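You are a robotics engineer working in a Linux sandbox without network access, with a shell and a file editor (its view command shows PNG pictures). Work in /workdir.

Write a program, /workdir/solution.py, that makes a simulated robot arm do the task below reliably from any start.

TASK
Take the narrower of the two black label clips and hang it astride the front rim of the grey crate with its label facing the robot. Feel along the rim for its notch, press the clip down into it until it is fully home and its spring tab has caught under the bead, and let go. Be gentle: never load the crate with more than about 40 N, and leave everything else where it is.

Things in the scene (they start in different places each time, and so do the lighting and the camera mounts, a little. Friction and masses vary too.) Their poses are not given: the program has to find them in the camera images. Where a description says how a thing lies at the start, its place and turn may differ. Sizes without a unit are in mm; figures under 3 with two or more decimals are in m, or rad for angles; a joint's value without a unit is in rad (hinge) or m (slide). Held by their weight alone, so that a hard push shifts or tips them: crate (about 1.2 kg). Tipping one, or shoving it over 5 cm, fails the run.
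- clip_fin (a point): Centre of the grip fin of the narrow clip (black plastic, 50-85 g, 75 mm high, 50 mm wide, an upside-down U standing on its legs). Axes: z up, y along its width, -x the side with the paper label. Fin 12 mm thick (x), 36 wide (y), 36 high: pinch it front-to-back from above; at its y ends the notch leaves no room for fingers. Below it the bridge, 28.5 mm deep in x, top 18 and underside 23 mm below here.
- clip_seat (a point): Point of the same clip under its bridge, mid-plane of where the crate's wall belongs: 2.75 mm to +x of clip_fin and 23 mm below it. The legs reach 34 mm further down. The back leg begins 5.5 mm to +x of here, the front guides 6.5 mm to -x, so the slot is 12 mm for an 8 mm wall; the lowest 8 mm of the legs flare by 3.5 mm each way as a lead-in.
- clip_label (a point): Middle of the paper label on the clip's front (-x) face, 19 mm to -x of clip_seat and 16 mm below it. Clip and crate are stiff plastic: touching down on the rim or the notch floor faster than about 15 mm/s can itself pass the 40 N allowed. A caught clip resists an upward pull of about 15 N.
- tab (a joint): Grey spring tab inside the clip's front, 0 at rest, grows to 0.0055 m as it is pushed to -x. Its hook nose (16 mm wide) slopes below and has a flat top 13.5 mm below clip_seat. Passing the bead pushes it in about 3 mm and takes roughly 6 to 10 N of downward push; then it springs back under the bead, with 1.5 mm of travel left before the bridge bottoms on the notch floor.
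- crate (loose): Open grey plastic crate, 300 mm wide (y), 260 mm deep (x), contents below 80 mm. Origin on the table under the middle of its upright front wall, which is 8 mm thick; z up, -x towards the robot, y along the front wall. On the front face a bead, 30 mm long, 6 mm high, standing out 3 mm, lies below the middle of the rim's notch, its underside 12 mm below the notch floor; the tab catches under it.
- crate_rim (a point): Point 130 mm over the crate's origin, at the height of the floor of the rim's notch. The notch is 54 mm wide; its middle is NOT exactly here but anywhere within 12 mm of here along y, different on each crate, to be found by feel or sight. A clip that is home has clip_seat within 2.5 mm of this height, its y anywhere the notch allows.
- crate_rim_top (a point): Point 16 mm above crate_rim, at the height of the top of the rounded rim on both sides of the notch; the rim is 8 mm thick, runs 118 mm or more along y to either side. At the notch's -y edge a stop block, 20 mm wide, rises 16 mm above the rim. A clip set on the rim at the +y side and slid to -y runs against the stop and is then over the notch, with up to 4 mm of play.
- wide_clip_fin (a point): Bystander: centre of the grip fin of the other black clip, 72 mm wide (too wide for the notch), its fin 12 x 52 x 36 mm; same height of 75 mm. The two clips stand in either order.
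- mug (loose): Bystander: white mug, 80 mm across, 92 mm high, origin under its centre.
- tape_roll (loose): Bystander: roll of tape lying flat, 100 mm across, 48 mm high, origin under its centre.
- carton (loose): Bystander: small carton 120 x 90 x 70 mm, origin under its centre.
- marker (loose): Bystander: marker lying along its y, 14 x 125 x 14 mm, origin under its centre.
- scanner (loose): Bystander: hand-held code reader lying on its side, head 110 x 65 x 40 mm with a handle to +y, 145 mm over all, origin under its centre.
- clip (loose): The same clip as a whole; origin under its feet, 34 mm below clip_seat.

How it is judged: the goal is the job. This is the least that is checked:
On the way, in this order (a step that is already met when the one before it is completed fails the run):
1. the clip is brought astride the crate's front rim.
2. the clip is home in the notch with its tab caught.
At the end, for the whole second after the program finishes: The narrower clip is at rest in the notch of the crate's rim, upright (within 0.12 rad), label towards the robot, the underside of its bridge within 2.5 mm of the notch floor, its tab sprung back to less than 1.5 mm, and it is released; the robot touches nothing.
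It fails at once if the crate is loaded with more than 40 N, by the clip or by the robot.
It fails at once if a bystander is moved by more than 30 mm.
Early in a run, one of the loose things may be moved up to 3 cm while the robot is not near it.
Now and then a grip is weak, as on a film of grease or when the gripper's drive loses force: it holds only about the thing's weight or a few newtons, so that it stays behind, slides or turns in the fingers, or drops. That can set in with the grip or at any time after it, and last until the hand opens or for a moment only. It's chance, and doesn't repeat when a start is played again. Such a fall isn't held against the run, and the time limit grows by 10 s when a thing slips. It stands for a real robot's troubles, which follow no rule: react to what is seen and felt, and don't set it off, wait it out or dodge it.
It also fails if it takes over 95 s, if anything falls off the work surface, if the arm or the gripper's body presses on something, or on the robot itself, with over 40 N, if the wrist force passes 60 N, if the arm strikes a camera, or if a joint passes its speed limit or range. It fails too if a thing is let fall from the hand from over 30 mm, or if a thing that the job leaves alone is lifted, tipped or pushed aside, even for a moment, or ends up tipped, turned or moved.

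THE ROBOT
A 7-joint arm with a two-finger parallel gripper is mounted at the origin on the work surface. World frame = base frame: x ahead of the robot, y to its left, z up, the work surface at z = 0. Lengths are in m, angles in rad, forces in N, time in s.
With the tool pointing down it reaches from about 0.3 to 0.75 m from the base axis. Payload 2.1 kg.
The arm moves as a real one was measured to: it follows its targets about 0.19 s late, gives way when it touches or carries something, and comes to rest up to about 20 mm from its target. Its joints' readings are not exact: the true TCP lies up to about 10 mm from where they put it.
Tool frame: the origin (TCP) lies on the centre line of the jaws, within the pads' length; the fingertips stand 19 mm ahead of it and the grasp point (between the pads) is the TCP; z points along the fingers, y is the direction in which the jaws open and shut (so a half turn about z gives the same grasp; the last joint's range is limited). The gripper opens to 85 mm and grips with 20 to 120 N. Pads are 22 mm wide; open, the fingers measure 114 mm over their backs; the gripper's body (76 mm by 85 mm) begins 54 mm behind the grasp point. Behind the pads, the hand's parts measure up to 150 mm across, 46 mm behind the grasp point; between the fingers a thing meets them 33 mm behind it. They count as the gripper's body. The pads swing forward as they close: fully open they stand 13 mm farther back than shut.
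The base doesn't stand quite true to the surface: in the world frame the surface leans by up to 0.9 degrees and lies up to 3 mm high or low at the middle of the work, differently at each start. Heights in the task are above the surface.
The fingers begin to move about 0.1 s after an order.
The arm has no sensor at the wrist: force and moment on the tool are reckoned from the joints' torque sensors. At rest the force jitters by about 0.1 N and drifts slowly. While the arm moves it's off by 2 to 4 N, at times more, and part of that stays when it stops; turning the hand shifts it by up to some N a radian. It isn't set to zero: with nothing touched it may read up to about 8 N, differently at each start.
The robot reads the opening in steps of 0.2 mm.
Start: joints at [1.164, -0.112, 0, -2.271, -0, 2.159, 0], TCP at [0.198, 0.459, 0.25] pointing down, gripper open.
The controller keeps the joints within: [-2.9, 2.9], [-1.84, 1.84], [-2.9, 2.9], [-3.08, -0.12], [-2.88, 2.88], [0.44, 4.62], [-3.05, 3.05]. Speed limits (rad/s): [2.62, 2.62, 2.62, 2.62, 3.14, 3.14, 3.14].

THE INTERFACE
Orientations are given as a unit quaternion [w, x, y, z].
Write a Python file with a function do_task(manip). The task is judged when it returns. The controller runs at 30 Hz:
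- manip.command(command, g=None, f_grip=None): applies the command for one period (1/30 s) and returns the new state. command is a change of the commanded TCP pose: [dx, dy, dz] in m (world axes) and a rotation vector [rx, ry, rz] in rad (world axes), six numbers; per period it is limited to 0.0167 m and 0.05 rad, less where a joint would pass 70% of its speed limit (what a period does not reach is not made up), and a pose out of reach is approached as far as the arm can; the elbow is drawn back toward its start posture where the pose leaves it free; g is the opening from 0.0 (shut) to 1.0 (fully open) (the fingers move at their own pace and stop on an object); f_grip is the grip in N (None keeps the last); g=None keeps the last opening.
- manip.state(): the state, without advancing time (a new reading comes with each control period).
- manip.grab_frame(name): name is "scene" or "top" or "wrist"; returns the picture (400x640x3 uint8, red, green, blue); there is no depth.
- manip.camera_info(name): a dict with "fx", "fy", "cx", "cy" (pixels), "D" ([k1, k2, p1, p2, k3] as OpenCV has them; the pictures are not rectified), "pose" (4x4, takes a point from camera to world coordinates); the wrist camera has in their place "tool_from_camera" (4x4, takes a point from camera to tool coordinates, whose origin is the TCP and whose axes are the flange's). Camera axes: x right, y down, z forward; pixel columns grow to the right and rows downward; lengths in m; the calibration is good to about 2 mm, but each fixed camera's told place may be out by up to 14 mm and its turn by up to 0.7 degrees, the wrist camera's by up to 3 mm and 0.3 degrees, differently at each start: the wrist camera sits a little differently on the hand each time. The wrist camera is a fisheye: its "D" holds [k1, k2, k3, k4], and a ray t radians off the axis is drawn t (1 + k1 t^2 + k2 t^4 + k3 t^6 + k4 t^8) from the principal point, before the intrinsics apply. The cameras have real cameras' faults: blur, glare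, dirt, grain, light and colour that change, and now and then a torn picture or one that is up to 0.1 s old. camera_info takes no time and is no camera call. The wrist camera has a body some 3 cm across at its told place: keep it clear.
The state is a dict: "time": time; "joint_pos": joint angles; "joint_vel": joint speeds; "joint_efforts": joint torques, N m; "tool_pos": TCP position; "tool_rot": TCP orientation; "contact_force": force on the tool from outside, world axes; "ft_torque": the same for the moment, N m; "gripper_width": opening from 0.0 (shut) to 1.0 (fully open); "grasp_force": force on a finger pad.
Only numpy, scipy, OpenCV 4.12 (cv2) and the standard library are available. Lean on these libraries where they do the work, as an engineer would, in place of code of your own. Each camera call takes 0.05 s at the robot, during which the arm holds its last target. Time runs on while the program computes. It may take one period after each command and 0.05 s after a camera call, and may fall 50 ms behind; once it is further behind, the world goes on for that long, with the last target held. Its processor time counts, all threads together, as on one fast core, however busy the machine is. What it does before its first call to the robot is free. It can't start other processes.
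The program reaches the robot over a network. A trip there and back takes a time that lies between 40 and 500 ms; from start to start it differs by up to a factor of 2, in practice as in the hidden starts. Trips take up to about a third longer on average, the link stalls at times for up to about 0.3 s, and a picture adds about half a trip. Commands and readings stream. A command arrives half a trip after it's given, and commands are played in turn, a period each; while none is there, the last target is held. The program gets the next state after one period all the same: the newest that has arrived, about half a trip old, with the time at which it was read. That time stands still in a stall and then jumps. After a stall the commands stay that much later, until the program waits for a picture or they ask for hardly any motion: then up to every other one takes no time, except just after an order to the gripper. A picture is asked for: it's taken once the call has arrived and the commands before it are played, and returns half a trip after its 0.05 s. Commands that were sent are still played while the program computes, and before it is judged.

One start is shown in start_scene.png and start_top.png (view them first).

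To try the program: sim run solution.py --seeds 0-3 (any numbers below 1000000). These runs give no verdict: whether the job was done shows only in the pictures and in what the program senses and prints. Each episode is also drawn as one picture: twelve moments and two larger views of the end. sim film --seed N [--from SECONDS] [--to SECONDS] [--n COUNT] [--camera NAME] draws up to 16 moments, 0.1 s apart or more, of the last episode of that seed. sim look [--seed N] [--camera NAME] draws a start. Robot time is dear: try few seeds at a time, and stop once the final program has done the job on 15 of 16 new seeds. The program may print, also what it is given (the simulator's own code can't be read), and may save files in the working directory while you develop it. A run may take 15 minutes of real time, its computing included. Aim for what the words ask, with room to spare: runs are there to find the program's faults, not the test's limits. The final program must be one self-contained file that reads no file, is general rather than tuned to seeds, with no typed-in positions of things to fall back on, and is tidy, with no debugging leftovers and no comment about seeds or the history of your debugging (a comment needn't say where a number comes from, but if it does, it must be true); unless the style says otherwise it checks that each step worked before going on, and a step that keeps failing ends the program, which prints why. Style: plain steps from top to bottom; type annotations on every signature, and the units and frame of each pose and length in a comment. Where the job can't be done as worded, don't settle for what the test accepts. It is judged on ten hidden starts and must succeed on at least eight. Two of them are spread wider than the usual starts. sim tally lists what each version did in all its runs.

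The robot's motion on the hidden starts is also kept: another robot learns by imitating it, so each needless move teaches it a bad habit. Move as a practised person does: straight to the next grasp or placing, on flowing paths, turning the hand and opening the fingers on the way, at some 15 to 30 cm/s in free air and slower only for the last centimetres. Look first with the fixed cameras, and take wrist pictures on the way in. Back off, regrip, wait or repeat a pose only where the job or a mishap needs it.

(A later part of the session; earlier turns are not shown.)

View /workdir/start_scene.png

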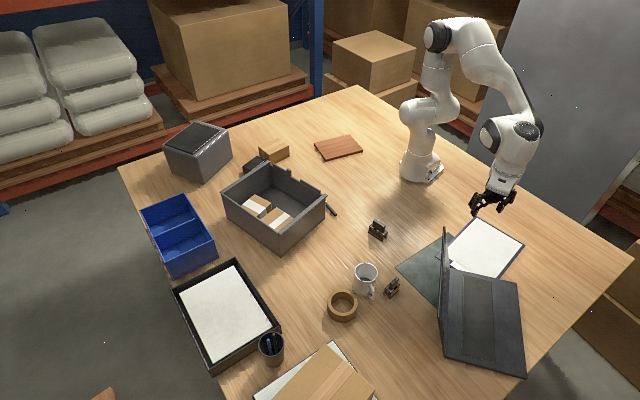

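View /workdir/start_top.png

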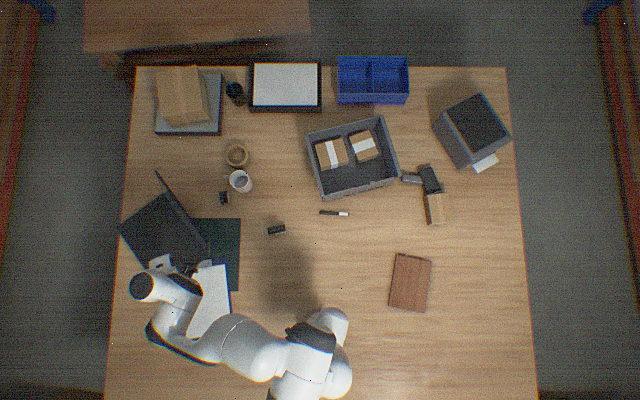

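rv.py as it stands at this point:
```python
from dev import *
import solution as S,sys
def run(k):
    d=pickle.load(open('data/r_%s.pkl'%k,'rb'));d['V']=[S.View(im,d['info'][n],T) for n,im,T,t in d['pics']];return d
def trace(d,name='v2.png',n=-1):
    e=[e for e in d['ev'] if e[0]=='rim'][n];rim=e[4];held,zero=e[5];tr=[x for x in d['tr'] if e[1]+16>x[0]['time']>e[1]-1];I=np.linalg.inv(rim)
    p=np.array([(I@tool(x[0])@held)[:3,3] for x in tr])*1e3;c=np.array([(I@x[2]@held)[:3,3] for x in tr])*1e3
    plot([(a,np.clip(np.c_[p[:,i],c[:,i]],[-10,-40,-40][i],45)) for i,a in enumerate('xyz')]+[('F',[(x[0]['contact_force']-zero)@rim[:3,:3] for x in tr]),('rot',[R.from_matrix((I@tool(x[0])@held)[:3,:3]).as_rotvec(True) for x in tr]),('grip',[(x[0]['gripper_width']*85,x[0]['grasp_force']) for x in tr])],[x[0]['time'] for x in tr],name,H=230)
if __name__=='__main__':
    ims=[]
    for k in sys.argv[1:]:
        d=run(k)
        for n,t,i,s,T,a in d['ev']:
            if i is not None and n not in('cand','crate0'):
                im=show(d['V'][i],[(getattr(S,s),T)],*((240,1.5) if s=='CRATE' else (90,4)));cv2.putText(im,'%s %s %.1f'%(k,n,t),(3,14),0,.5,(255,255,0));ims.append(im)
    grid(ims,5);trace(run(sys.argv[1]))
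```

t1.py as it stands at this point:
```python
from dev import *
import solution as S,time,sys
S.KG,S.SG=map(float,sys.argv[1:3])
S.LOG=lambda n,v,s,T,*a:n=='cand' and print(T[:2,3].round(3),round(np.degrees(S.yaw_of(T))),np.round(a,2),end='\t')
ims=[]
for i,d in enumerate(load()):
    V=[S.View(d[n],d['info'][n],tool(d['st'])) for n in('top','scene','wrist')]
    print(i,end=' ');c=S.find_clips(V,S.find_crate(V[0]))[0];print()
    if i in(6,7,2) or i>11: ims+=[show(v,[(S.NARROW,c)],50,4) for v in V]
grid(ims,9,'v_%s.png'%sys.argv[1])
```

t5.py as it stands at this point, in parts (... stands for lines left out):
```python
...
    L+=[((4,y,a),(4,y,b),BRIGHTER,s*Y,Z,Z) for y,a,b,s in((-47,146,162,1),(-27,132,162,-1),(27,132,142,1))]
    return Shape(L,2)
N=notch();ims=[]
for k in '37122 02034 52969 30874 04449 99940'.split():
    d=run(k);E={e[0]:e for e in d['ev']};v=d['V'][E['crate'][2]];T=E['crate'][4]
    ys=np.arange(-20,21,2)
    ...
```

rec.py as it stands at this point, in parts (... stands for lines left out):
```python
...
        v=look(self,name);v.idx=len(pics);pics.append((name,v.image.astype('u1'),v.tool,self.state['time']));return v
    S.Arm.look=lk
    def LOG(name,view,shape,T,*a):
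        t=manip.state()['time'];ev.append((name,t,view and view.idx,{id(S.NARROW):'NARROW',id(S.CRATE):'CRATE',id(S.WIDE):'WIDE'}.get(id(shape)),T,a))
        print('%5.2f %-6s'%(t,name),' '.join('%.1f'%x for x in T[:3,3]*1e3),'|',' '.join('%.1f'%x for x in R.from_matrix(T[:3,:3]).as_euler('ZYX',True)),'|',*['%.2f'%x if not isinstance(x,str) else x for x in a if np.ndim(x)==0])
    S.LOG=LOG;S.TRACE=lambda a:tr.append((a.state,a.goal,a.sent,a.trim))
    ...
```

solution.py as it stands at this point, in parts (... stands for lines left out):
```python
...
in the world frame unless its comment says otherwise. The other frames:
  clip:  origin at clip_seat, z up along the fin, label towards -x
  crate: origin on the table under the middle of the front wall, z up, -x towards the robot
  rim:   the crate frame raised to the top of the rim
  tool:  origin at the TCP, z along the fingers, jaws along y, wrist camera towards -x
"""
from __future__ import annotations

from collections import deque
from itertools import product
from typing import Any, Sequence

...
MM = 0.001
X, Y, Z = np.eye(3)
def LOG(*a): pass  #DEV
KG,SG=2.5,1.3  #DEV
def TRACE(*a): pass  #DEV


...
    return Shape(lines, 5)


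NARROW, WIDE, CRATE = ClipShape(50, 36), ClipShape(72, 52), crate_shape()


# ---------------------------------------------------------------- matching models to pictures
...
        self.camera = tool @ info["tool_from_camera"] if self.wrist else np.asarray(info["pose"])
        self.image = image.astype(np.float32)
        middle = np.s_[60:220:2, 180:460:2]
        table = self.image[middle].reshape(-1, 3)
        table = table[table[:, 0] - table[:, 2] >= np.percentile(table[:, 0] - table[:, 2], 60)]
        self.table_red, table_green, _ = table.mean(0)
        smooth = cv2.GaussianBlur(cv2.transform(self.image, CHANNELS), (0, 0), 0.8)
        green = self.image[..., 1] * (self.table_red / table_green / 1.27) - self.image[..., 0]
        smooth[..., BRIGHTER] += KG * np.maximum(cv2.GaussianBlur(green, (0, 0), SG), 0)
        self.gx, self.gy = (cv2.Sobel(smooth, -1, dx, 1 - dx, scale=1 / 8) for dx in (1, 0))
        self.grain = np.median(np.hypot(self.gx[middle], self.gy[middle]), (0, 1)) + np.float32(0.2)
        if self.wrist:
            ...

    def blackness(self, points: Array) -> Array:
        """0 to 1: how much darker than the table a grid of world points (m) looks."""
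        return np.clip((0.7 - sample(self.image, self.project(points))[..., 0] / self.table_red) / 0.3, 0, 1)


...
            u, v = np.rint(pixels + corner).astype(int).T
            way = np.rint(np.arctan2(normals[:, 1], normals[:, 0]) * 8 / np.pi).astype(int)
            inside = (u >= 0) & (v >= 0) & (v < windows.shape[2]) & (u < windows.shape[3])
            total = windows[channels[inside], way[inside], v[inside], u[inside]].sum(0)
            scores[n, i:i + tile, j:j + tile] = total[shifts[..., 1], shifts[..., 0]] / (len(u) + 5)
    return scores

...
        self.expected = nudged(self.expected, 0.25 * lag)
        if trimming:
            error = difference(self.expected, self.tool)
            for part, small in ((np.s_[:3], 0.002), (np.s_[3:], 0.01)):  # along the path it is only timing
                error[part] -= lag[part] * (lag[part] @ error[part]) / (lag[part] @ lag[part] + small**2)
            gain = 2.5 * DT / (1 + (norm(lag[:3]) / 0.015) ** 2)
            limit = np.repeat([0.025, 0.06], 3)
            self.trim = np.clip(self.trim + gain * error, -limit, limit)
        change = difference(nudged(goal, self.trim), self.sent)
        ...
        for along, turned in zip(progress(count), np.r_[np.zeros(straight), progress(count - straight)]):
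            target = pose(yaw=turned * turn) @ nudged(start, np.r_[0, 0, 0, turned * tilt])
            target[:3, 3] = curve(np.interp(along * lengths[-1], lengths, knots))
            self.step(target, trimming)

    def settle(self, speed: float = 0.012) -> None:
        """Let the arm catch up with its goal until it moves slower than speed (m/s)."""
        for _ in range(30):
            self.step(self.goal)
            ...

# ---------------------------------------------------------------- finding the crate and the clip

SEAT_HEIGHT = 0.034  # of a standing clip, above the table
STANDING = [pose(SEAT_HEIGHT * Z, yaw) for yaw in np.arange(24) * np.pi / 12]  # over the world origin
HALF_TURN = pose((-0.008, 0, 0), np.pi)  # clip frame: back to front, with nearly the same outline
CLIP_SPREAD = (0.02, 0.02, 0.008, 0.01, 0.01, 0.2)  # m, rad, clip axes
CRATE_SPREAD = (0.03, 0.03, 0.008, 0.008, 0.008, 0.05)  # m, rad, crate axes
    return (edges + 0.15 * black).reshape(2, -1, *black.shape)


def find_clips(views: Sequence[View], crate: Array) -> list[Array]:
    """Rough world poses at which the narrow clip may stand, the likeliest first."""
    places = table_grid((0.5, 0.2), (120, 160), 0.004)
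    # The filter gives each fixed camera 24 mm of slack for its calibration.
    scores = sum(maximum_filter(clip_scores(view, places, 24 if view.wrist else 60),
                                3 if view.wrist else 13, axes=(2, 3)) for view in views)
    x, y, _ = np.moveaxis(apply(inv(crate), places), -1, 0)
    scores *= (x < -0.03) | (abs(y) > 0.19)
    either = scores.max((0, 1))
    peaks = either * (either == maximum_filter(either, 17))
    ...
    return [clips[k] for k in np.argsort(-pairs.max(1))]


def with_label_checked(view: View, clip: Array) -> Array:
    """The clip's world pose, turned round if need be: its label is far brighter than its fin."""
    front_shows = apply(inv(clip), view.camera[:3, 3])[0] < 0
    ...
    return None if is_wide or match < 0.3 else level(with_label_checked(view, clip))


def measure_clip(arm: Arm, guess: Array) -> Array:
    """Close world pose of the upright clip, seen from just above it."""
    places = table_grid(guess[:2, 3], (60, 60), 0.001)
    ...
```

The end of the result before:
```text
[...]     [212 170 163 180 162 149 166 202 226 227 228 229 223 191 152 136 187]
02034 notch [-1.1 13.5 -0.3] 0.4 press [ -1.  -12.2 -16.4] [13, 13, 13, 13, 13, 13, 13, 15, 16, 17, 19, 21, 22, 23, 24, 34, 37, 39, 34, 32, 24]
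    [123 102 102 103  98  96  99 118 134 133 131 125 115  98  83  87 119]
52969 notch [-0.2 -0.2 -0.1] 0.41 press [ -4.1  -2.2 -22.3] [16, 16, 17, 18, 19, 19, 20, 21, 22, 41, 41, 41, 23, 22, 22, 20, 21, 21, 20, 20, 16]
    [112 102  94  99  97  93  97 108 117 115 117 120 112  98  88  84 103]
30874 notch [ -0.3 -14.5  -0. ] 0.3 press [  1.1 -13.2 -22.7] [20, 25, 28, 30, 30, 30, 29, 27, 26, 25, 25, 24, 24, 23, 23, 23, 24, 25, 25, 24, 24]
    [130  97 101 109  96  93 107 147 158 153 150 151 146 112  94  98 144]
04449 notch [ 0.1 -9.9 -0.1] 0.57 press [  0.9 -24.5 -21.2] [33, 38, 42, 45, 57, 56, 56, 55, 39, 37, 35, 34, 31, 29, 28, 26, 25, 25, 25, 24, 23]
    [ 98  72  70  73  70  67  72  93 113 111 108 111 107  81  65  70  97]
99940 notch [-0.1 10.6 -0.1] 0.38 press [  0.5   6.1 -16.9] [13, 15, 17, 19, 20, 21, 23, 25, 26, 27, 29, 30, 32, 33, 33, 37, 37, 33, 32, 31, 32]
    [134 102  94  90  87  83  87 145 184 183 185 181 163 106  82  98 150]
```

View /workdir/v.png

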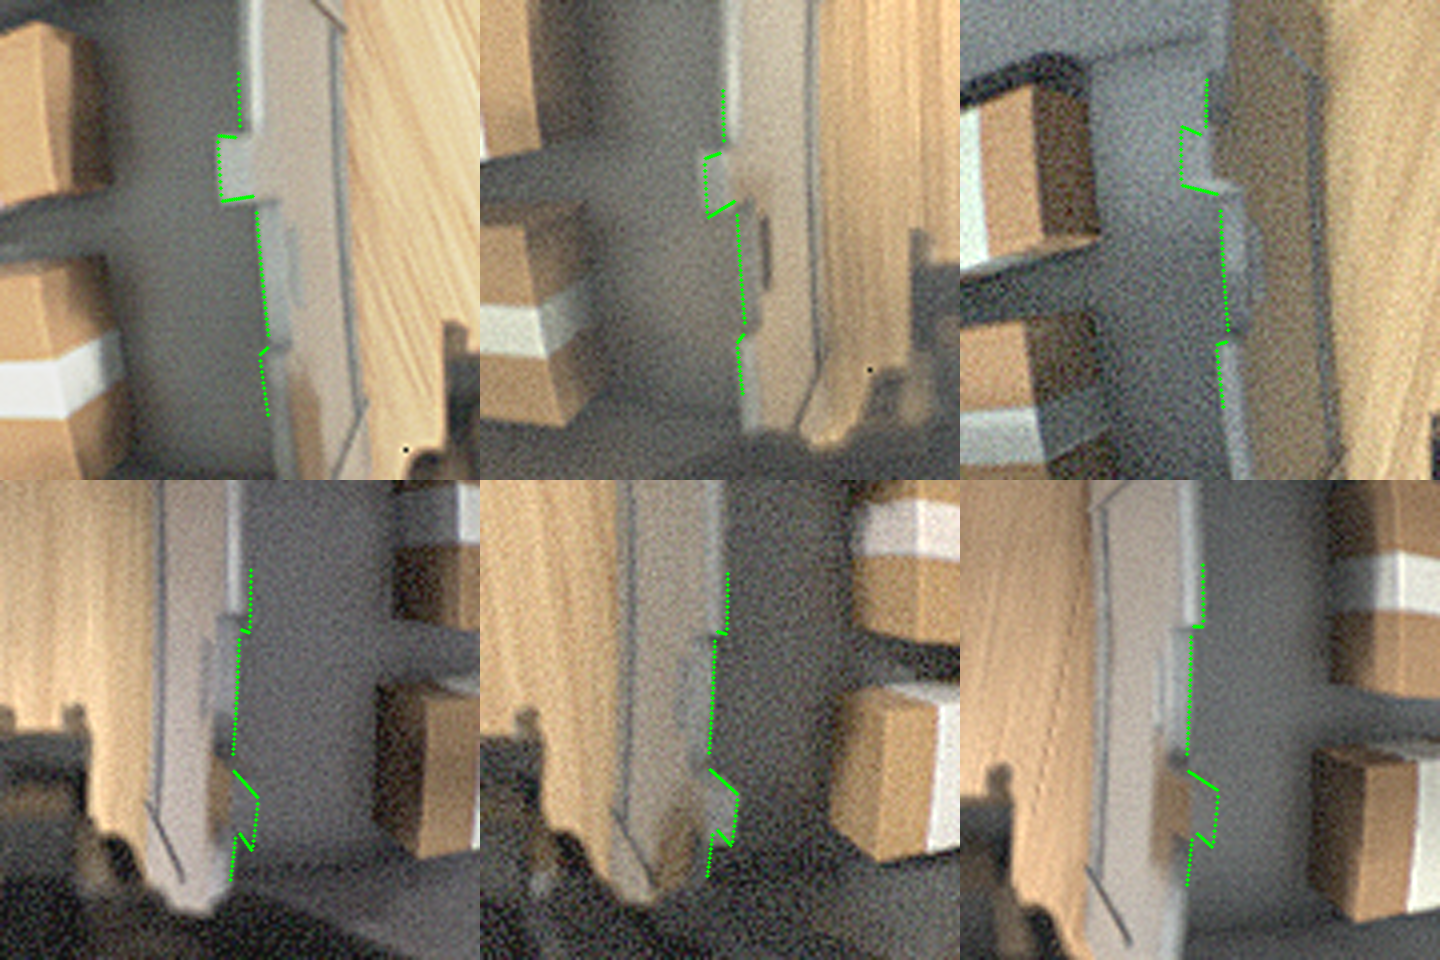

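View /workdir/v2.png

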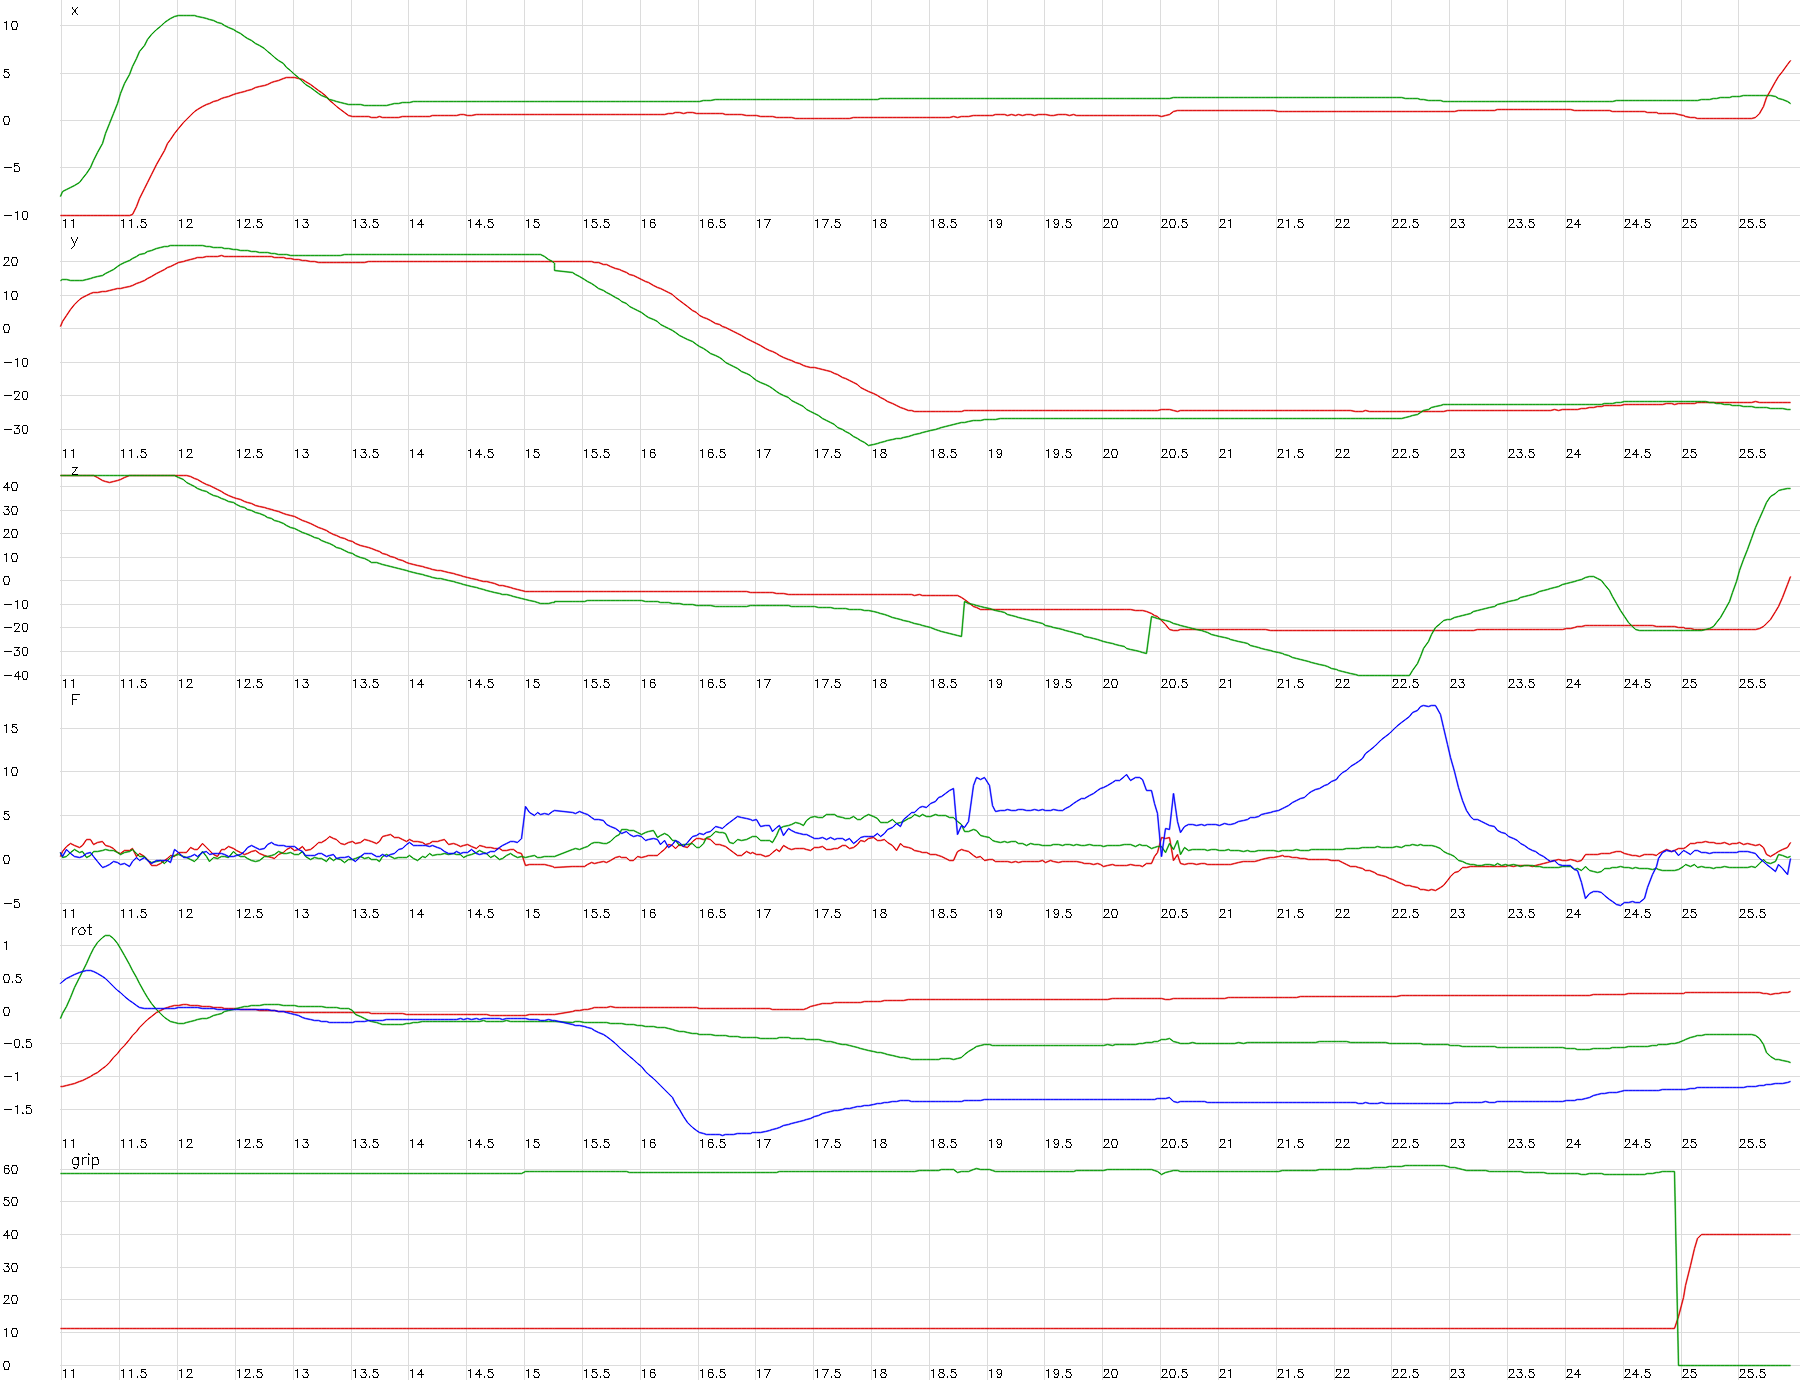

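```bash
cd /workdir; python3 - <<'E'
s=open('solution.py').read()
def rep(a,b):
    global s
    assert s.count(a)==1,(s.count(a),a)
    s=s.replace(a,b)
rep('KG,SG=2.5,1.3  #DEV\n','')
rep('''        green = self.image[..., 1] * (self.table_red / table_green / 1.27) - self.image[..., 0]
        smooth[..., BRIGHTER] += KG * np.maximum(cv2.GaussianBlur(green, (0, 0), SG), 0)
''','''        # The desk mat is as dark as a clip but greener, so green, balanced on the wood, counts as bright.
        green = self.image[..., 1] * (self.wood[0] / self.wood[1] / 1.27) - self.image[..., 0]
        smooth[..., BRIGHTER] += 2.5 * np.maximum(cv2.GaussianBlur(green, (0, 0), 1.5), 0)
''')
rep('''        table = self.image[middle].reshape(-1, 3)
        table = table[table[:, 0] - table[:, 2] >= np.percentile(table[:, 0] - table[:, 2], 60)]
        self.table_red, table_green, _ = table.mean(0)
''','''        warmth = self.image[middle] @ [1, 0, -1]
        self.wood = self.image[middle][warmth >= np.percentile(warmth, 60)].mean(0)  # the table's colour
''')
rep('self.table_red)','self.wood[0])')
rep('''            total = windows[channels[inside], way[inside], v[inside], u[inside]].sum(0)
''','''            # A lone straight edge would match one side of the outline, so the weaker side counts more.
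            side = normals @ np.linalg.eigh(normals.T @ normals)[1][:, 1] > 0
            one, other = (windows[channels[k], way[k], v[k], u[k]].sum(0) for k in (inside & side, inside & ~side))
            total = one + other - 0.4 * abs(one - other)
''')
rep('''NARROW, WIDE, CRATE = ClipShape(50, 36), ClipShape(72, 52), crate_shape()
''','''def notch_shape() -> Shape:
    """The skyline of stop block, notch and rim against the crate's inside (mm, rim frame)."""
    flats = ((-70, -50, -4), (-46, -28, 16), (-22, 24, -16), (28, 50, -4))  # y0, y1, z
    steps = ((-47, 0, 16, Y), (-27, -14, 16, -Y), (27, -14, -4, Y))  # y, z0, z1, solid side
    return Shape([((4, y0, z), (4, y1, z), BRIGHTER, -X, Z, Z) for y0, y1, z in flats]
                 + [((4, y, z0), (4, y, z1), BRIGHTER, solid, Z, Z) for y, z0, z1, solid in steps], 2)


NARROW, WIDE, CRATE, NOTCH = ClipShape(50, 36), ClipShape(72, 52), crate_shape(), notch_shape()
''')
rep('  rim:   the crate frame raised to the top of the rim','  rim:   the crate\'s axes, origin over the middle of the notch at the height of the rim\'s top')
rep('''            for part, small in ((np.s_[:3], 0.002), (np.s_[3:], 0.01)):  # along the path it is only timing
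                error[part] -= lag[part] * (lag[part] @ error[part]) / (lag[part] @ lag[part] + small**2)
            gain = 2.5 * DT / (1 + (norm(lag[:3]) / 0.015) ** 2)
''','''            way = lag + 0.2 * self.velocity  # error along the way is only a matter of timing
            for part, small in ((np.s_[:3], 0.002), (np.s_[3:], 0.01)):
                error[part] -= way[part] * (way[part] @ error[part]) / (way[part] @ way[part] + small**2)
            gain = 2.2 * DT / (1 + (norm(way[:3]) / 0.02) ** 2)
''')
rep('''            self.step(target, trimming)
''','''            self.step(target, trimming)
            if trimming and norm(self.forces[-1] - self.forces[0]) > 15:
                raise Mishap("the hand ran into something")
''')
a=s.index('def with_label_checked')
s=s[:a]+'''def label_brightness(view: View, clip: Array) -> float:
    """How many times brighter than the fin's front the label looks, for a clip at a world pose."""
    patches = [[(x, y, z + dz) for y in range(-12, 13, 3) for dz in (-4, 0, 4)]  # mm, clip frame
               for x, z in ((-19, -16), (-8.75, 20))]
    label, fin = sample(view.image, view.project(apply(clip, MM * np.array(patches))))[..., 2].mean(1) + 5
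    return label / fin


def identify_clip(view: View, guess: Array) -> Array | None:
    """World pose of the narrow clip in a slanting wrist view, if that is what stands near the guess."""
    places = table_grid(guess[:2, 3], (60, 60), 0.002)
    fits = []
    for shape, scores in zip((NARROW, WIDE), clip_scores(view, places, 30)):
        likely = np.argsort(-scores.max((1, 2)))[:4]
        starts = [nudged(STANDING[n], places[best_of(scores[n])]) for n in likely]
        fits.append(refine_best(view, shape, starts + [starts[0] @ HALF_TURN], CLIP_SPREAD))
    (clip, match), (wide, wide_match) = fits
    LOG("spot", view, NARROW, clip, match, "wide", wide_match)  #DEV
    if match < 0.22 or (wide_match > match and norm(wide[:2, 3] - clip[:2, 3]) < 0.03):
        return None
    facing = clip if apply(inv(clip), view.camera[:3, 3])[0] < 0 else clip @ HALF_TURN
    facing, _ = refine(view, NARROW, facing, CLIP_SPREAD)
    # The guess settles a close call.
    label_shows = label_brightness(view, facing) > (1.4 if facing[:3, 0] @ guess[:3, 0] > 0 else 1.7)
    LOG("label", None, None, facing, label_shows, label_brightness(view, facing))  #DEV
    return level(clip if label_shows == (facing[:3, 0] @ clip[:3, 0] > 0) else clip @ HALF_TURN)


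def measure_clip(arm: Arm, guess: Array) -> Array:
    """Close world pose of the upright clip, seen from just above it."""
    places = table_grid(guess[:2, 3], (72, 72), 0.001)
    turns = [pose(guess[2, 3] * Z, yaw_of(guess) + turn) for turn in (-0.12, 0, 0.12)]
    for _ in range(3):
        view = arm.look()
        n, i, j = best_of(search(view, list(product([NARROW], turns)), places, 24))
        clip, match = refine_best(view, NARROW, (guess, nudged(turns[n], places[i, j])), CLIP_SPREAD)
        LOG("hover", view, NARROW, clip, match)  #DEV
        if match > 0.22:
            return level(clip)
    raise Mishap("the clip does not show under the hand")


def measure_rim(arm: Arm, guess: Array) -> tuple[Array, View]:
    """Close world pose of the rim frame, seen from in front of it, and the picture it came from."""
    starts = [guess @ pose((x, y, -RIM_HEIGHT)) for x, y in product((0, -0.025, 0.025), repeat=2)]
    for _ in range(3):
        view = arm.look()
        rough, _ = refine_best(view, CRATE, starts, CRATE_SPREAD, (14, 9, 5, 3))
        crate, match = refine(view, CRATE, level(rough), CRATE_SPREAD)
        LOG("crate", view, CRATE, crate, match)  #DEV
        if match > 0.3:
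            notches = [crate @ pose((0, y, RIM_HEIGHT)) for y in np.linspace(-0.012, 0.012, 9)]
            rim, match = refine_best(view, NOTCH, notches, (0.001, 0.002, 0.001, 0, 0, 0), (2, 1.5))
            LOG("notch", view, NOTCH, rim, match, (inv(crate) @ rim)[1, 3] * 1e3)  #DEV
            return level(rim), view
    raise Mishap("the wrist camera does not show the crate")


def measure_hold(view: View, held: Array) -> Array:
    """The clip's pose in the tool frame as the wrist camera sees it; it may have slid down."""
    starts = [view.tool @ held @ pose(-slide * Z) for slide in (0, 0.008, 0.016, 0.024)]
    clip, match = refine_best(view, NARROW, starts, (0.004, 0.002, 0.002, 0.005, 0.002, 0.005))
    # The end of the front guide is dark; with the clip back to front the open slot is there instead.
    near_end = -25 * np.sign(held[0, 1])
    patches = [[(x + dx, near_end, z) for dx in (-1, 0, 1) for z in range(-28, -15, 4)]  # mm, clip frame
               for x in (-10, 0.5)]
    guide, slot = sample(view.image, view.project(apply(clip, MM * np.array(patches))))[..., 0].mean(1)
    LOG("held", view, NARROW, clip, match, *(difference(inv(view.tool) @ clip, held)[:3] * 1e3), "feet", guide / slot)  #DEV
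    if match < 0.15:
        return held
    held = nudged(held, difference(inv(view.tool) @ clip, held)[:3])
    return held @ HALF_TURN if guide > 1.1 * slot else held


# ---------------------------------------------------------------- picking the clip up

OPEN = 0.04  # jaw opening around the fin
PINCH = np.array([-0.00275, 0, 0.033])  # TCP in the clip frame: fingertips 9 mm above the bridge
GRASPS = [pose(PINCH, yaw, roll=np.pi) for yaw in (np.pi / 2, -np.pi / 2)]  # tool in the clip frame
CLEAR_Y = 0.28  # world frame: the arm keeps its bulk within this, as tall desk things stand further out


def outlying(clip: Array) -> float:
    """0 for a clip (world pose) in the clear middle of the table, rising to 1 beyond it."""
    return float(np.clip((clip[1, 3] - CLEAR_Y) / 0.09, 0, 1))


def leaning_in(tool: Array, clip: Array) -> Array:
    """The tool's world pose, leant towards the middle of the table if the clip is outlying."""
    return nudged(tool, (0, 0, 0, 0.2 * outlying(clip) ** 2, 0, 0))


def backed_off(tool: Array, distance: float) -> Array:
    """The tool's world pose drawn back (m) along its fingers."""
    return tool @ pose(-distance * Z)


def easiest_grasp(arm: Arm, clip: Array, rim: Array) -> Array:
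    """The grasp (tool in the clip frame) that turns the hand least and keeps the camera clear."""
    def effort(grasp: Array) -> float:
        pick = clip @ grasp
        turning = abs(heading(pick) - heading(arm.goal)) + abs(heading(rim @ grasp) - heading(pick))
        camera_out = outlying(clip) ** 2 * max(0.0, -pick[1, 0])
        return turning + 20 * camera_out if abs(wrist_turn(pick)) < 2.6 else np.inf

    return min(GRASPS, key=effort)


def approach_clip(arm: Arm, candidates: Sequence[Array], rim: Array) -> Array:
    """Come in towards a face of the clip, check its width and label, and return its world pose."""
    for guess in candidates:
        here, inward = arm.goal[:3, 3], -outlying(guess) * Y
        gate = np.array([here[0], min(here[1], CLEAR_Y - 0.02), here[2]])
        face = guess[:3, 0] * np.sign(guess[:3, 0] @ (unit((gate - guess[:3, 3]) * [1, 1, 0]) + 3 * inward))
        side = unit(face + 1.6 * inward)
        # The hand stands beside the clip with its jaws in line with it, so the fingers do not hide it.
        along = np.cross(Z, side)
        along *= np.sign(along @ (guess @ easiest_grasp(arm, guess, rim))[:3, 0])
        place = guess[:3, 3] + 0.12 * side + 0.11 * Z
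        if place[1] > max(CLEAR_Y + 0.02, guess[1, 3]):
            place -= 0.24 * side
        arm.order = OPEN
        arm.move(leaning_in(pose(place, np.arctan2(along[1], along[0]), roll=np.pi), guess), [gate + 0.03 * X])
        arm.settle(0.05)
        for _ in range(2):
            clip = identify_clip(arm.look(), guess)
            if clip is not None:
                return clip
    raise Mishap("the narrow clip was not found")


def pinch_fin(arm: Arm, clip: Array, rim: Array) -> Array:
    """Grip the fin of the clip at a rough world pose; returns the clip's pose in the tool frame."""
    grasp = easiest_grasp(arm, clip, rim)
    arm.order = OPEN
    arm.move(backed_off(leaning_in(clip @ grasp, clip), 0.05))
    arm.settle()
    clip = measure_clip(arm, clip)
    target = leaning_in(clip @ grasp, clip)
    arm.move(target, [backed_off(target, 0.045)[:3, 3]] * 2, speed=0.1)
    arm.settle(0.02)
    arm.jaws(0.0)
    LOG("grip", None, None, inv(clip) @ arm.tool, arm.width * 1e3, arm.state["grasp_force"])  #DEV
    if not 0.008 < arm.width < 0.015:
        raise Mishap(f"the fingers closed to {arm.width / MM:.0f} mm, not on the 12 mm fin")
    arm.holding = True
    # The pads centre and square the fin; in their plane it stays as it was.
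    stood = inv(arm.tool) @ clip
    return pose(apply(stood, PINCH) * [1, 0, 1], pitch=difference(stood, inv(grasp))[4]) @ inv(grasp)


# ---------------------------------------------------------------- hanging the clip

LANDING_Y = 0.009  # rim frame: the bridge comes down on the notch's +y shoulder


class RimContact:
    """The held clip at the rim. Positions (m), velocities (m/s) and forces are in the rim frame."""

    def __init__(self, arm: Arm, rim: Array, held: Array) -> None:
        """rim: world pose of the rim frame. held: the clip's pose in the tool frame."""
        self.arm, self.rim, self.held = arm, rim, held
        self.tare = np.mean(arm.forces, 0)  # force reading without load, world axes

    def seat(self) -> Array:
        return (inv(self.rim) @ self.arm.tool @ self.held)[:3, 3]

    def lead(self) -> Array:
        """How far the goal is ahead of the clip: the arm pushes like a soft spring of this stretch."""
        return (self.arm.goal - self.arm.tool)[:3, 3] @ self.rim[:3, :3]

    def force(self) -> Array:
        return (np.mean(list(self.arm.forces)[-3:], 0) - self.tare) @ self.rim[:3, :3]

    def sinking(self) -> float:
        return -self.arm.velocity[2]

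    def creep(self, down: float, along: float | None = None, trimming: bool = False) -> None:
        """Move for one period, yielding to side loads and slackening when the clip gives way."""
        force, lead = self.force(), self.lead()
        velocity = np.clip(0.004 * (force - np.clip(force, -2, 2)), -0.015, 0.015)
        shift = DT * np.array([velocity[0], velocity[1] if along is None else along, -down])
        if not trimming and self.sinking() > 0.009 and lead[2] < -0.009:
            shift[2] = -lead[2] - 0.003
        self.arm.step(nudged(self.arm.goal, self.rim[:3, :3] @ shift), trimming)

    def ease(self, up: float) -> None:
        """Take off the side loads and leave a lead of up (m)."""
        self.arm.move(nudged(self.arm.goal, self.rim[:3, :3] @ (up * Z - self.lead())), trimming=False)


def carry_to_rim(arm: Arm, rim: Array, held: Array) -> RimContact:
    """Lift the clip over the bystanders to just before the rim, and measure both there."""
    for _ in range(3):
        # Rim frame: the wrist camera comes near the middle of the front wall, whichever way it points.
        before_rim = pose((-0.065, 0.033 * np.sign(held[0, 1]), 0.065))
        target = rim @ before_rim @ inv(held)
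        rise = target[2, 3] - arm.goal[2, 3]
        arm.move(target, [backed_off(arm.goal, share * rise)[:3, 3] for share in (0.85, 1.05)], turn_from=0.15)
        arm.settle()
        rim, view = measure_rim(arm, rim)
        expected, held = held, measure_hold(view, held)
        if held[:3, 0] @ expected[:3, 0] > 0:
            return RimContact(arm, rim, held)
    raise Mishap("the pictures disagree about the label's side")


def straddle_rim(contact: RimContact) -> bool:
    """Line the slot up over the wall and lower the clip; tells whether its legs went either side."""
    arm = contact.arm
    above = contact.rim @ pose((0, LANDING_Y, SEAT_HEIGHT + 0.009)) @ inv(contact.held)
    arm.move(above, [above[:3, 3] + 0.022 * Z], speed=0.15)
    for period in range(45):
        arm.step(above)
        if period > 6 and abs(contact.seat()[0]) < 0.002 and abs(contact.seat()[1] - LANDING_Y) < 0.004:
            break
    contact.tare = np.mean(arm.forces, 0)
    LOG("rim", None, None, contact.rim, contact.held, contact.tare)  #DEV
    for _ in range(90):
        contact.creep(0.02, trimming=True)
        blocked = contact.force()[2] > 4 and contact.sinking() < 0.005 and contact.lead()[2] < -0.01
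        if blocked or contact.seat()[2] < 0.014:
            break
    LOG("enter", None, None, pose(contact.seat()), *contact.force())  #DEV
    return contact.seat()[2] < 0.022


def touch_down(contact: RimContact) -> None:
    """Lower the clip slowly until it rests on the crate."""
    for _ in range(150):
        contact.creep(0.012)
        if contact.force()[2] > 2.5 and contact.sinking() < 0.003 and contact.lead()[2] < -0.005:
            LOG("land", None, None, pose(contact.seat()), *contact.force(), *contact.lead() * 1e3)  #DEV
            return
    raise Mishap("the clip did not touch the rim")


def set_on_rim(arm: Arm, rim: Array, held: Array) -> RimContact:
    """Bring the held clip astride the rim, with its bridge resting beside the notch."""
    for _ in range(3):
        contact = carry_to_rim(arm, rim, held)
        rim, held = contact.rim, contact.held
        if straddle_rim(contact):
            touch_down(contact)
            if contact.seat()[2] < 0.011:
                return contact
            rim = rim @ pose(0.01 * Y)  # it came down on the stop block
        contact.ease(0.005)
    raise Mishap("the clip does not go down over the rim")


def slide_to_notch(contact: RimContact, end: float) -> None:
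    """Slide towards -y until the clip sinks, meets the stop block or reaches end (m, rim frame)."""
    start = contact.seat()[2]
    for _ in range(150):
        force, lead, seat = contact.force(), contact.lead(), contact.seat()
        if seat[2] < start - 0.002 or seat[1] < end or (force[1] > 4.5 and lead[1] < -0.014):
            break
        contact.creep(0.01 * np.clip(1 - force[2] / 5.5, -1, 1), along=-0.025 if lead[1] > -0.006 else -0.01)
    LOG("slide", None, None, pose(contact.seat()), *contact.force(), *contact.lead() * 1e3)  #DEV
    contact.ease(-0.007)  # pinned against the stop, it would drag the crate instead of sinking


def press_down(contact: RimContact) -> None:
    """Push until the clip bears firmly, going slowly while the tab may be passing the bead."""
    start, firm = contact.seat()[2], 0
    for _ in range(240):
        snapped = contact.seat()[2] < start - 0.008 and contact.sinking() < 0.002
        contact.creep(0.028 if snapped else 0.015)
        firm = firm + 1 if contact.force()[2] > (11 if snapped else 14) and contact.sinking() < 0.002 else 0
        if firm > 2 or contact.lead()[2] < -0.045:
            break
    LOG("press", None, None, pose(contact.seat()), *contact.force(), *contact.lead() * 1e3)  #DEV


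def seat_in_notch(contact: RimContact) -> None:
    """Feel along the rim for the notch and press the clip home, feeling further if it does not sink."""
    start = contact.seat()[2]
    for end in (-0.003, -0.009, -0.015, -0.021):  # rim frame
        slide_to_notch(contact, end)
        press_down(contact)
        if contact.seat()[2] < max(start - 0.007, -0.012):
            return
        contact.ease(-0.007)
    raise Mishap("no notch was felt along the rim")


def check_caught(contact: RimContact) -> None:
    """Tug lightly, too little to lift the crate: a caught clip rises only by the tab's play."""
    home = contact.seat()[2]
    contact.ease(0.009)
    for _ in range(60):
        contact.creep(-0.015)
        if contact.seat()[2] > home + 0.004:
            break
        if contact.force()[2] < -2.5 and contact.lead()[2] > 0.012:
            LOG("tug", None, None, pose(contact.seat()), *contact.force(), *contact.lead() * 1e3)  #DEV
            return
    LOG("tugfail", None, None, pose(contact.seat()), *contact.force(), *contact.lead() * 1e3)  #DEV
    raise Mishap("the tab or the grip did not hold a light tug")


def let_go(arm: Arm) -> None:
    """Take the load off, open the jaws and draw the fingers clear of the fin."""
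    arm.holding = False
    arm.move(nudged(arm.goal, (arm.tool - arm.goal)[:3, 3]), trimming=False)
    arm.jaws(OPEN)
    arm.move(backed_off(arm.goal, 0.055), speed=0.15, trimming=False)


# ---------------------------------------------------------------- getting a lost clip back

# Over the world origin: on its back, on its label, and on either end.
LYING = [pose(0.011 * Z, pitch=np.pi / 2), pose(0.019 * Z, pitch=-np.pi / 2),
         pose(0.025 * Z, roll=np.pi / 2), pose(0.025 * Z, roll=-np.pi / 2)]
WAIST = np.array([-0.00475, 0, 0.008])  # clip frame: where a lying clip is gripped


def find_fallen_clip(arm: Arm, near: Array) -> Array:
    """World pose of the clip, standing or lying, on the table around a point (m, world frame)."""
    rests = STANDING + [pose(yaw=yaw_of(turn)) @ rest for rest, turn in product(LYING, STANDING)]
    places = table_grid(near, (128, 128), 0.003)
    hand_x = level(arm.goal)[:3, 0]
    for shift in (0.06 * hand_x, 0.14 * hand_x - 0.06 * X):  # the hand hides what lies to its +x
        x, y, _ = near + shift
        arm.move(pose((x, min(y, CLEAR_Y), 0.26), heading(arm.goal), roll=np.pi), [arm.goal[:3, 3] + 0.03 * Z])
        arm.settle()
        view = arm.look()
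        scores = search(view, [*product([NARROW], rests), *product([WIDE], STANDING)], places, 32)
        scores += 0.15 * view.blackness(places + 0.025 * Z)
        narrow, wide = scores[:len(rests)], maximum_filter(scores[len(rests):].max(0), 21)
        narrow *= narrow > wide
        likely = np.argsort(-narrow.max((1, 2)))[:12]
        starts = [nudged(rests[n], places[best_of(narrow[n])]) for n in likely]
        clip, match = refine_best(view, NARROW, starts, (0.008, 0.008, 0.008, 0.1, 0.1, 0.1), (3, 2, 2, 1.5))
        LOG("fallen", view, NARROW, clip, match)  #DEV
        if match > 0.4:
            return clip
    raise Mishap("the fallen clip was not found")


def free_place(top: View) -> Array:
    """The point of bare wood (m, world frame) close in front of the robot with the most room."""
    places = table_grid((0.4, 0), (81, 161), 0.005)
    red, _, blue = np.moveaxis(cv2.blur(sample(top.image, top.project(places)), (3, 3)), -1, 0)
    bare = red - blue > 0.5 * red * (1 - top.wood[2] / top.wood[0])
    room = cv2.distanceTransform(np.uint8(bare & (red > 0.35 * top.wood[0])), cv2.DIST_L2, 5)
    return places[best_of(room * (abs(places[..., 0] - 0.4) < 0.05) * (abs(places[..., 1]) < 0.15))]


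def stand_clip_up(arm: Arm, clip: Array, place: Array) -> Array:
    """Stand a lying clip (world pose) up at a free place (m, world frame); returns its new world pose."""
    def grip_waist() -> None:
        arm.settle()
        arm.jaws(0.0)
        if arm.width < 0.02:
            raise Mishap("the lying clip was missed")
        arm.holding = True

    # Take it from above and lay it down with its fin across the arm, where the hand has room to tilt.
    waist, fin_yaw = apply(clip, WAIST), np.arctan2(clip[1, 2], clip[0, 2])
    waist[2] = np.clip(waist[2], 0.012, 0.028) + 0.012
    pick = min((pose(waist, fin_yaw + turn, roll=np.pi) for turn in (0, np.pi)), key=lambda p: abs(wrist_turn(p)))
    arm.order = 0.075
    arm.move(pick, [waist + 0.22 * Z] * 2, speed=0.18)
    grip_waist()
    laid = pose(place + waist[2] * Z, np.copysign(np.pi / 2, heading(pick)), roll=np.pi)
    clip = laid @ inv(arm.tool) @ clip
    arm.move(laid, [waist + 0.24 * Z, place + 0.18 * Z])
    arm.settle()
    arm.jaws(0.075)

    # Grip again tilted towards the fin, and tilt the other way until the fin points up.
    axis = unit(np.cross(clip[:3, 2], Z))
    arm.move(nudged(laid, np.r_[0.002 * Z, -axis * np.pi / 4]))
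    grip_waist()
    held = inv(arm.tool) @ clip
    standing = nudged(clip, np.r_[0, 0, 0, axis * np.arccos(clip[2, 2])])
    standing[2, 3] = apply(clip, NARROW.points)[:, 2].min() + SEAT_HEIGHT - 0.002
    arm.move(nudged(standing, 0.025 * Z) @ inv(held), [arm.goal[:3, 3] + 0.08 * Z], turn_from=0.15)
    arm.move(standing @ inv(held), speed=0.03, trimming=False)
    arm.settle()
    arm.jaws(0.075)
    arm.move(nudged(backed_off(arm.goal, 0.03), 0.08 * Z))
    return standing


def recover_clip(arm: Arm, clip: Array, rim: Array, top: View) -> Array:
    """After a mishap, let go and find the clip again, upright. All poses are in the world frame."""
    here = arm.tool[:3, 3]
    x, y, z = apply(inv(rim), here)
    if abs(x) < 0.04 and abs(y) < 0.1 and 0 < z < 0.1:
        clip = pose((*here[:2], rim[2, 3] - 0.01), yaw_of(rim))
    let_go(arm)
    if norm(here[:2] - clip[:2, 3]) < 0.06:
        arm.move(backed_off(leaning_in(clip @ easiest_grasp(arm, clip, rim), clip), 0.05))
        arm.settle()
        with suppress(Mishap):
            return measure_clip(arm, clip, least_match=0.35)
    clip = find_fallen_clip(arm, here)
    return level(clip) if clip[2, 2] > 0.8 else stand_clip_up(arm, clip, free_place(top))


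# ---------------------------------------------------------------- the job

def do_task(manip: Any) -> None:
    arm = Arm(manip)
    try:
        # 1. Look from the start pose, then come in and make sure of the clip. World poses.
        top, scene, wrist = (arm.look(camera) for camera in ("top", "scene", "wrist"))
        rim = find_crate(top) @ pose(RIM_HEIGHT * Z)
        clip = approach_clip(arm, find_clips((top, scene, wrist), rim)[:3], rim)
    except Mishap as why:
        print(f"Giving up: {why}.")
        return

    for attempt in range(5):
        try:
            if attempt:
                clip = recover_clip(arm, clip, rim, top)

            # 2. Pinch its fin.
            held = pinch_fin(arm, clip, rim)

            # 3. Set it astride the rim, unless a mishap has left it there.
            contact = RimContact(arm, rim, held) if clip[2, 3] > 0.1 else set_on_rim(arm, rim, held)
            rim = contact.rim

            # 4. Feel for the notch, press the clip home and check that the tab has caught.
            seat_in_notch(contact)
            check_caught(contact)

            # 5. Let go.
            let_go(arm)
            print("The clip is home and its tab has caught.")
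            return
        except Mishap as why:
            print(f"Attempt {attempt + 1}: {why}.")
    print("Giving up: the steps above kept failing.")
'''
rep('def measure_clip(arm: Arm, guess: Array)','def measure_clip(arm: Arm, guess: Array, least_match: float = 0.22)')
rep('        if match > 0.22:','        if match > least_match:')
rep('from itertools','from contextlib import suppress\nfrom itertools')
rep('SEAT_HEIGHT = 0.034','RIM_HEIGHT = 0.146  # of the rim\'s top, above the table\nSEAT_HEIGHT = 0.034')
rep('pose((-0.008, 0, 0), np.pi)  # clip frame: back to front, with nearly the same outline','pose((-0.0095, 0, 0), np.pi)  # clip frame: back to front about the middle of the bridge')
rep('def find_clips(views: Sequence[View], crate: Array)','def find_clips(views: Sequence[View], rim: Array)')
rep('apply(inv(crate), places), -1, 0)\n    scores *= (x < -0.03) | (abs(y) > 0.19)','apply(inv(rim), places), -1, 0)\n    scores *= (x < -0.03) | (abs(y) > 0.19)  # not in the crate')
open('solution.py','w').write(s)
E
sed -i "s/id(S.WIDE):'WIDE'/id(S.WIDE):'WIDE',id(S.NOTCH):'NOTCH'/" rec.py
cat > t6.py <<'E'
from rv import *
from solution import *
def cs(yw,yo,Ho,yi,Hi):
    lines = [((-4, -150, 0), (-4, 150, 0), WARMER, -X - Z, -X, -X),((4, -15, 130), (4, 15, 130), BRIGHTER, -X, Z, Z)]
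    for s in (-1, 1):
        lines += [((-4, s * yw, 0), (-4, s * yw, 120), WARMER, s * Y, -X, -s * Y),((4.2, s * 60, 142), (4.2, s * 118, 142), BRIGHTER, -X, Z, Z),((0, s * yo, Ho), (250, s * yo, Ho), WARMER, s * Y, Z, -s * Y),((10, s * yi, Hi), (250, s * yi, Hi), BRIGHTER, s * Y, Z, Z),((0, s * 153, Ho), (0, s * 163, Ho), WARMER, -X, Z, Z)]
    return Shape(lines, 5)
Ds=[run(k) for k in '37122 02034 52969 30874 04449 99940'.split()]
for p in((150,166,143,150,143),(150,166,146,150,146),(150,166,144,150,146),(149.2,167.3,141.6,148.5,145.6)):
    o=[]
    for d in Ds:
        E={e[0]:e for e in d['ev']};v=d['V'][E['crate'][2]];T,q=refine(v,cs(*p),level(E['crate'][4]),CRATE_SPREAD)
        r=(inv(E['rim'][4])@T@pose((0,0,.146)))[:3,3];o.append([q,*R.from_matrix(T[:3,:3]).as_euler('ZYX',True)[1:2],*((E['land'][4][:3,3]-r)*1e3)[[0,2]]])
    print(p);print(np.round(o,2).T)
S.LOG=lambda n,v,s,T,*a:print('  ',n,T[:3,3].round(3),round(np.degrees(S.yaw_of(T))),[x if isinstance(x,str) else round(float(x),2) for x in a])
for k in '37122 02034 52969 30874 04449 99940 23663 03141'.split():
    d=run(k);g=[e for e in d['ev'] if e[0]=='cand'][0][4];print(k);c=identify_clip(d['V'][3],g);print('  =>',c is not None and np.degrees(yaw_of(c)),free_place(d['V'][0]))
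E
export OPENBLAS_NUM_THREADS=1; python3 t1.py 0 0 > o0 & python3 t6.py; wait; cat o0
```

```text
(150, 166, 143, 150, 143)
[[ 0.53  0.55  0.49  0.51  0.56  0.49]
 [-1.06 -0.95 -0.04 -1.15 -0.76 -0.54]
 [-2.49  0.03 -2.75  1.5   0.64  0.89]
 [-7.31  0.12 -8.57 -6.32 -4.32 -2.66]]
(150, 166, 146, 150, 146)
[[ 0.53  0.55  0.5   0.51  0.56  0.5 ]
 [-0.94 -0.87  0.14 -1.14 -0.67 -0.41]
 [-3.21 -0.48 -3.53  1.   -0.09  0.07]
 [-4.76  2.74 -6.09 -3.51 -1.72 -0.16]]
(150, 166, 144, 150, 146)
[[ 0.53  0.55  0.5   0.51  0.56  0.49]
 [-0.96 -0.92  0.04 -1.14 -0.73 -0.41]
 [-3.08 -0.35 -3.12  1.09  0.31  0.37]
 [-5.16  2.01 -7.31 -4.13 -2.99 -0.92]]
(149.2, 167.3, 141.6, 148.5, 145.6)
[[ 0.53  0.55  0.5   0.51  0.56  0.49]
 [-1.03 -0.92  0.02 -1.23 -0.77 -0.6 ]
 [-2.58 -0.03 -2.76  1.57  0.66  0.6 ]
 [-6.93  0.91 -8.44 -5.45 -3.99 -1.84]]
37122
   spot [0.435 0.21  0.041] -58 [0.48, 'wide', 0.47]
   label [0.435 0.21  0.042] -58 [1.0, 2.42]
  => -58.210005503506274 [ 0.35  -0.145  0.   ]
02034
   spot [0.559 0.268 0.036] 67 [0.46, 'wide', 0.42]
   label [0.559 0.268 0.036] 67 [1.0, 2.21]
  => 66.8549198468464 [0.35 0.05 0.  ]
52969
   spot [0.523 0.352 0.04 ] -87 [0.31, 'wide', 0.23]
   label [0.524 0.361 0.035] 93 [0.0, 1.08]
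  => -86.84661406575276 [0.35  0.125 0.   ]
30874
   spot [0.523 0.23  0.032] 77 [0.5, 'wide', 0.39]
   label [0.523 0.23  0.032] 77 [1.0, 2.75]
  => 76.73468261429385 [0.35  0.125 0.   ]
04449
   spot [0.508 0.162 0.029] -92 [0.52, 'wide', 0.35]
   label [0.505 0.165 0.034] 89 [1.0, 2.13]
  => 88.06126498319378 [ 0.35  -0.145  0.   ]
99940
   spot [0.507 0.313 0.039] -140 [0.67, 'wide', 0.42]
   label [0.513 0.319 0.035] 38 [0.0, 1.05]
  => -139.973703851389 [0.35  0.135 0.   ]
23663
   spot [0.485 0.261 0.037] -91 [0.77, 'wide', 0.46]
   label [0.487 0.27  0.033] 87 [0.0, 1.23]
  => -90.69139134819153 [0.35  0.145 0.   ]
03141
   spot [0.394 0.391 0.037] -128 [0.25, 'wide', 0.29]
  => False [ 0.35  -0.145  0.   ]
0 [0.438 0.214] 120 [3.79 2.01 1.78]	[0.47  0.366] 0 [3.18 1.4  1.77]	
1 [0.582 0.266] 60 [4.23 2.21 1.82]	[0.446 0.166] 0 [3.56 1.74 2.02]	
2 [0.526 0.362] -90 [3.5  1.63 1.42]	[0.686 0.33 ] 60 [3.35 1.47 1.4 ]	
3 [0.538 0.23 ] 75 [4.3  2.26 1.94]	[0.47  0.298] 0 [3.58 1.64 2.04]	
4 [0.494 0.274] 90 [4.14 2.07 1.94]	[0.446 0.35 ] 0 [3.57 1.63 2.07]	
5 [0.498 0.178] 90 [4.19 2.36 1.71]	[0.482 0.338] 0 [3.29 1.58 1.83]	
6 [0.418 0.366] -90 [3.59 1.24 1.3 ]	[0.282 0.43 ] 180 [3.52 1.17 1.1 ]	
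7 [0.418 0.414] 30 [3.5  1.68 1.26]	[0.282 0.426] 0 [3.16 1.35 1.18]	
8 [0.51 0.31] 30 [3.62 1.72 1.38]	[0.286 0.426] 0 [3.21 1.31 1.1 ]	
9 [0.482 0.274] 60 [4.21 2.27 1.81]	[0.502 0.35 ] 0 [3.39 1.58 1.93]	
10 [0.514 0.162] 45 [4.43 2.22 1.75]	[0.282 0.418] 0 [3.57 1.36 1.22]	
11 [0.462 0.278] 90 [4.05 1.98 1.78]	[0.466 0.358] 0 [3.45 1.67 2.07]	
12 [0.462 0.45 ] 60 [3.52 1.51 1.19]	[0.27  0.374] 0 [3.3  1.29 1.17]	
13 [0.474 0.446] -90 [3.61 1.53 1.45]	[ 0.418 -0.002] -30 [3.46 1.38 1.4 ]	
14 [0.418 0.374] 135 [3.86 1.52 1.37]	[0.394 0.058] -165 [3.6  1.27 1.3 ]	
15 [0.334 0.346] -15 [3.94 1.72 1.42]	[0.658 0.274] 45 [3.44 1.22 1.32]	
16 [0.558 0.442] 180 [3.35 1.57 1.33]	[0.414 0.458] 60 [3.03 1.25 1.13]	
17 [0.498 0.186] 60 [3.73 2.06 1.65]	[0.434 0.33 ] 0 [3.12 1.47 1.67]	
18 [0.414 0.318] 0 [4.45 2.17 1.64]	[0.402 0.474] 60 [3.65 1.36 1.35]	
19 [0.462 0.354] 90 [4.22 2.01 1.76]	[0.418 0.19 ] 0 [3.53 1.78 2.22]	
20 [0.382 0.25 ] -15 [3.71 1.78 1.35]	[0.262 0.374] -165 [3.23 1.29 1.14]
```

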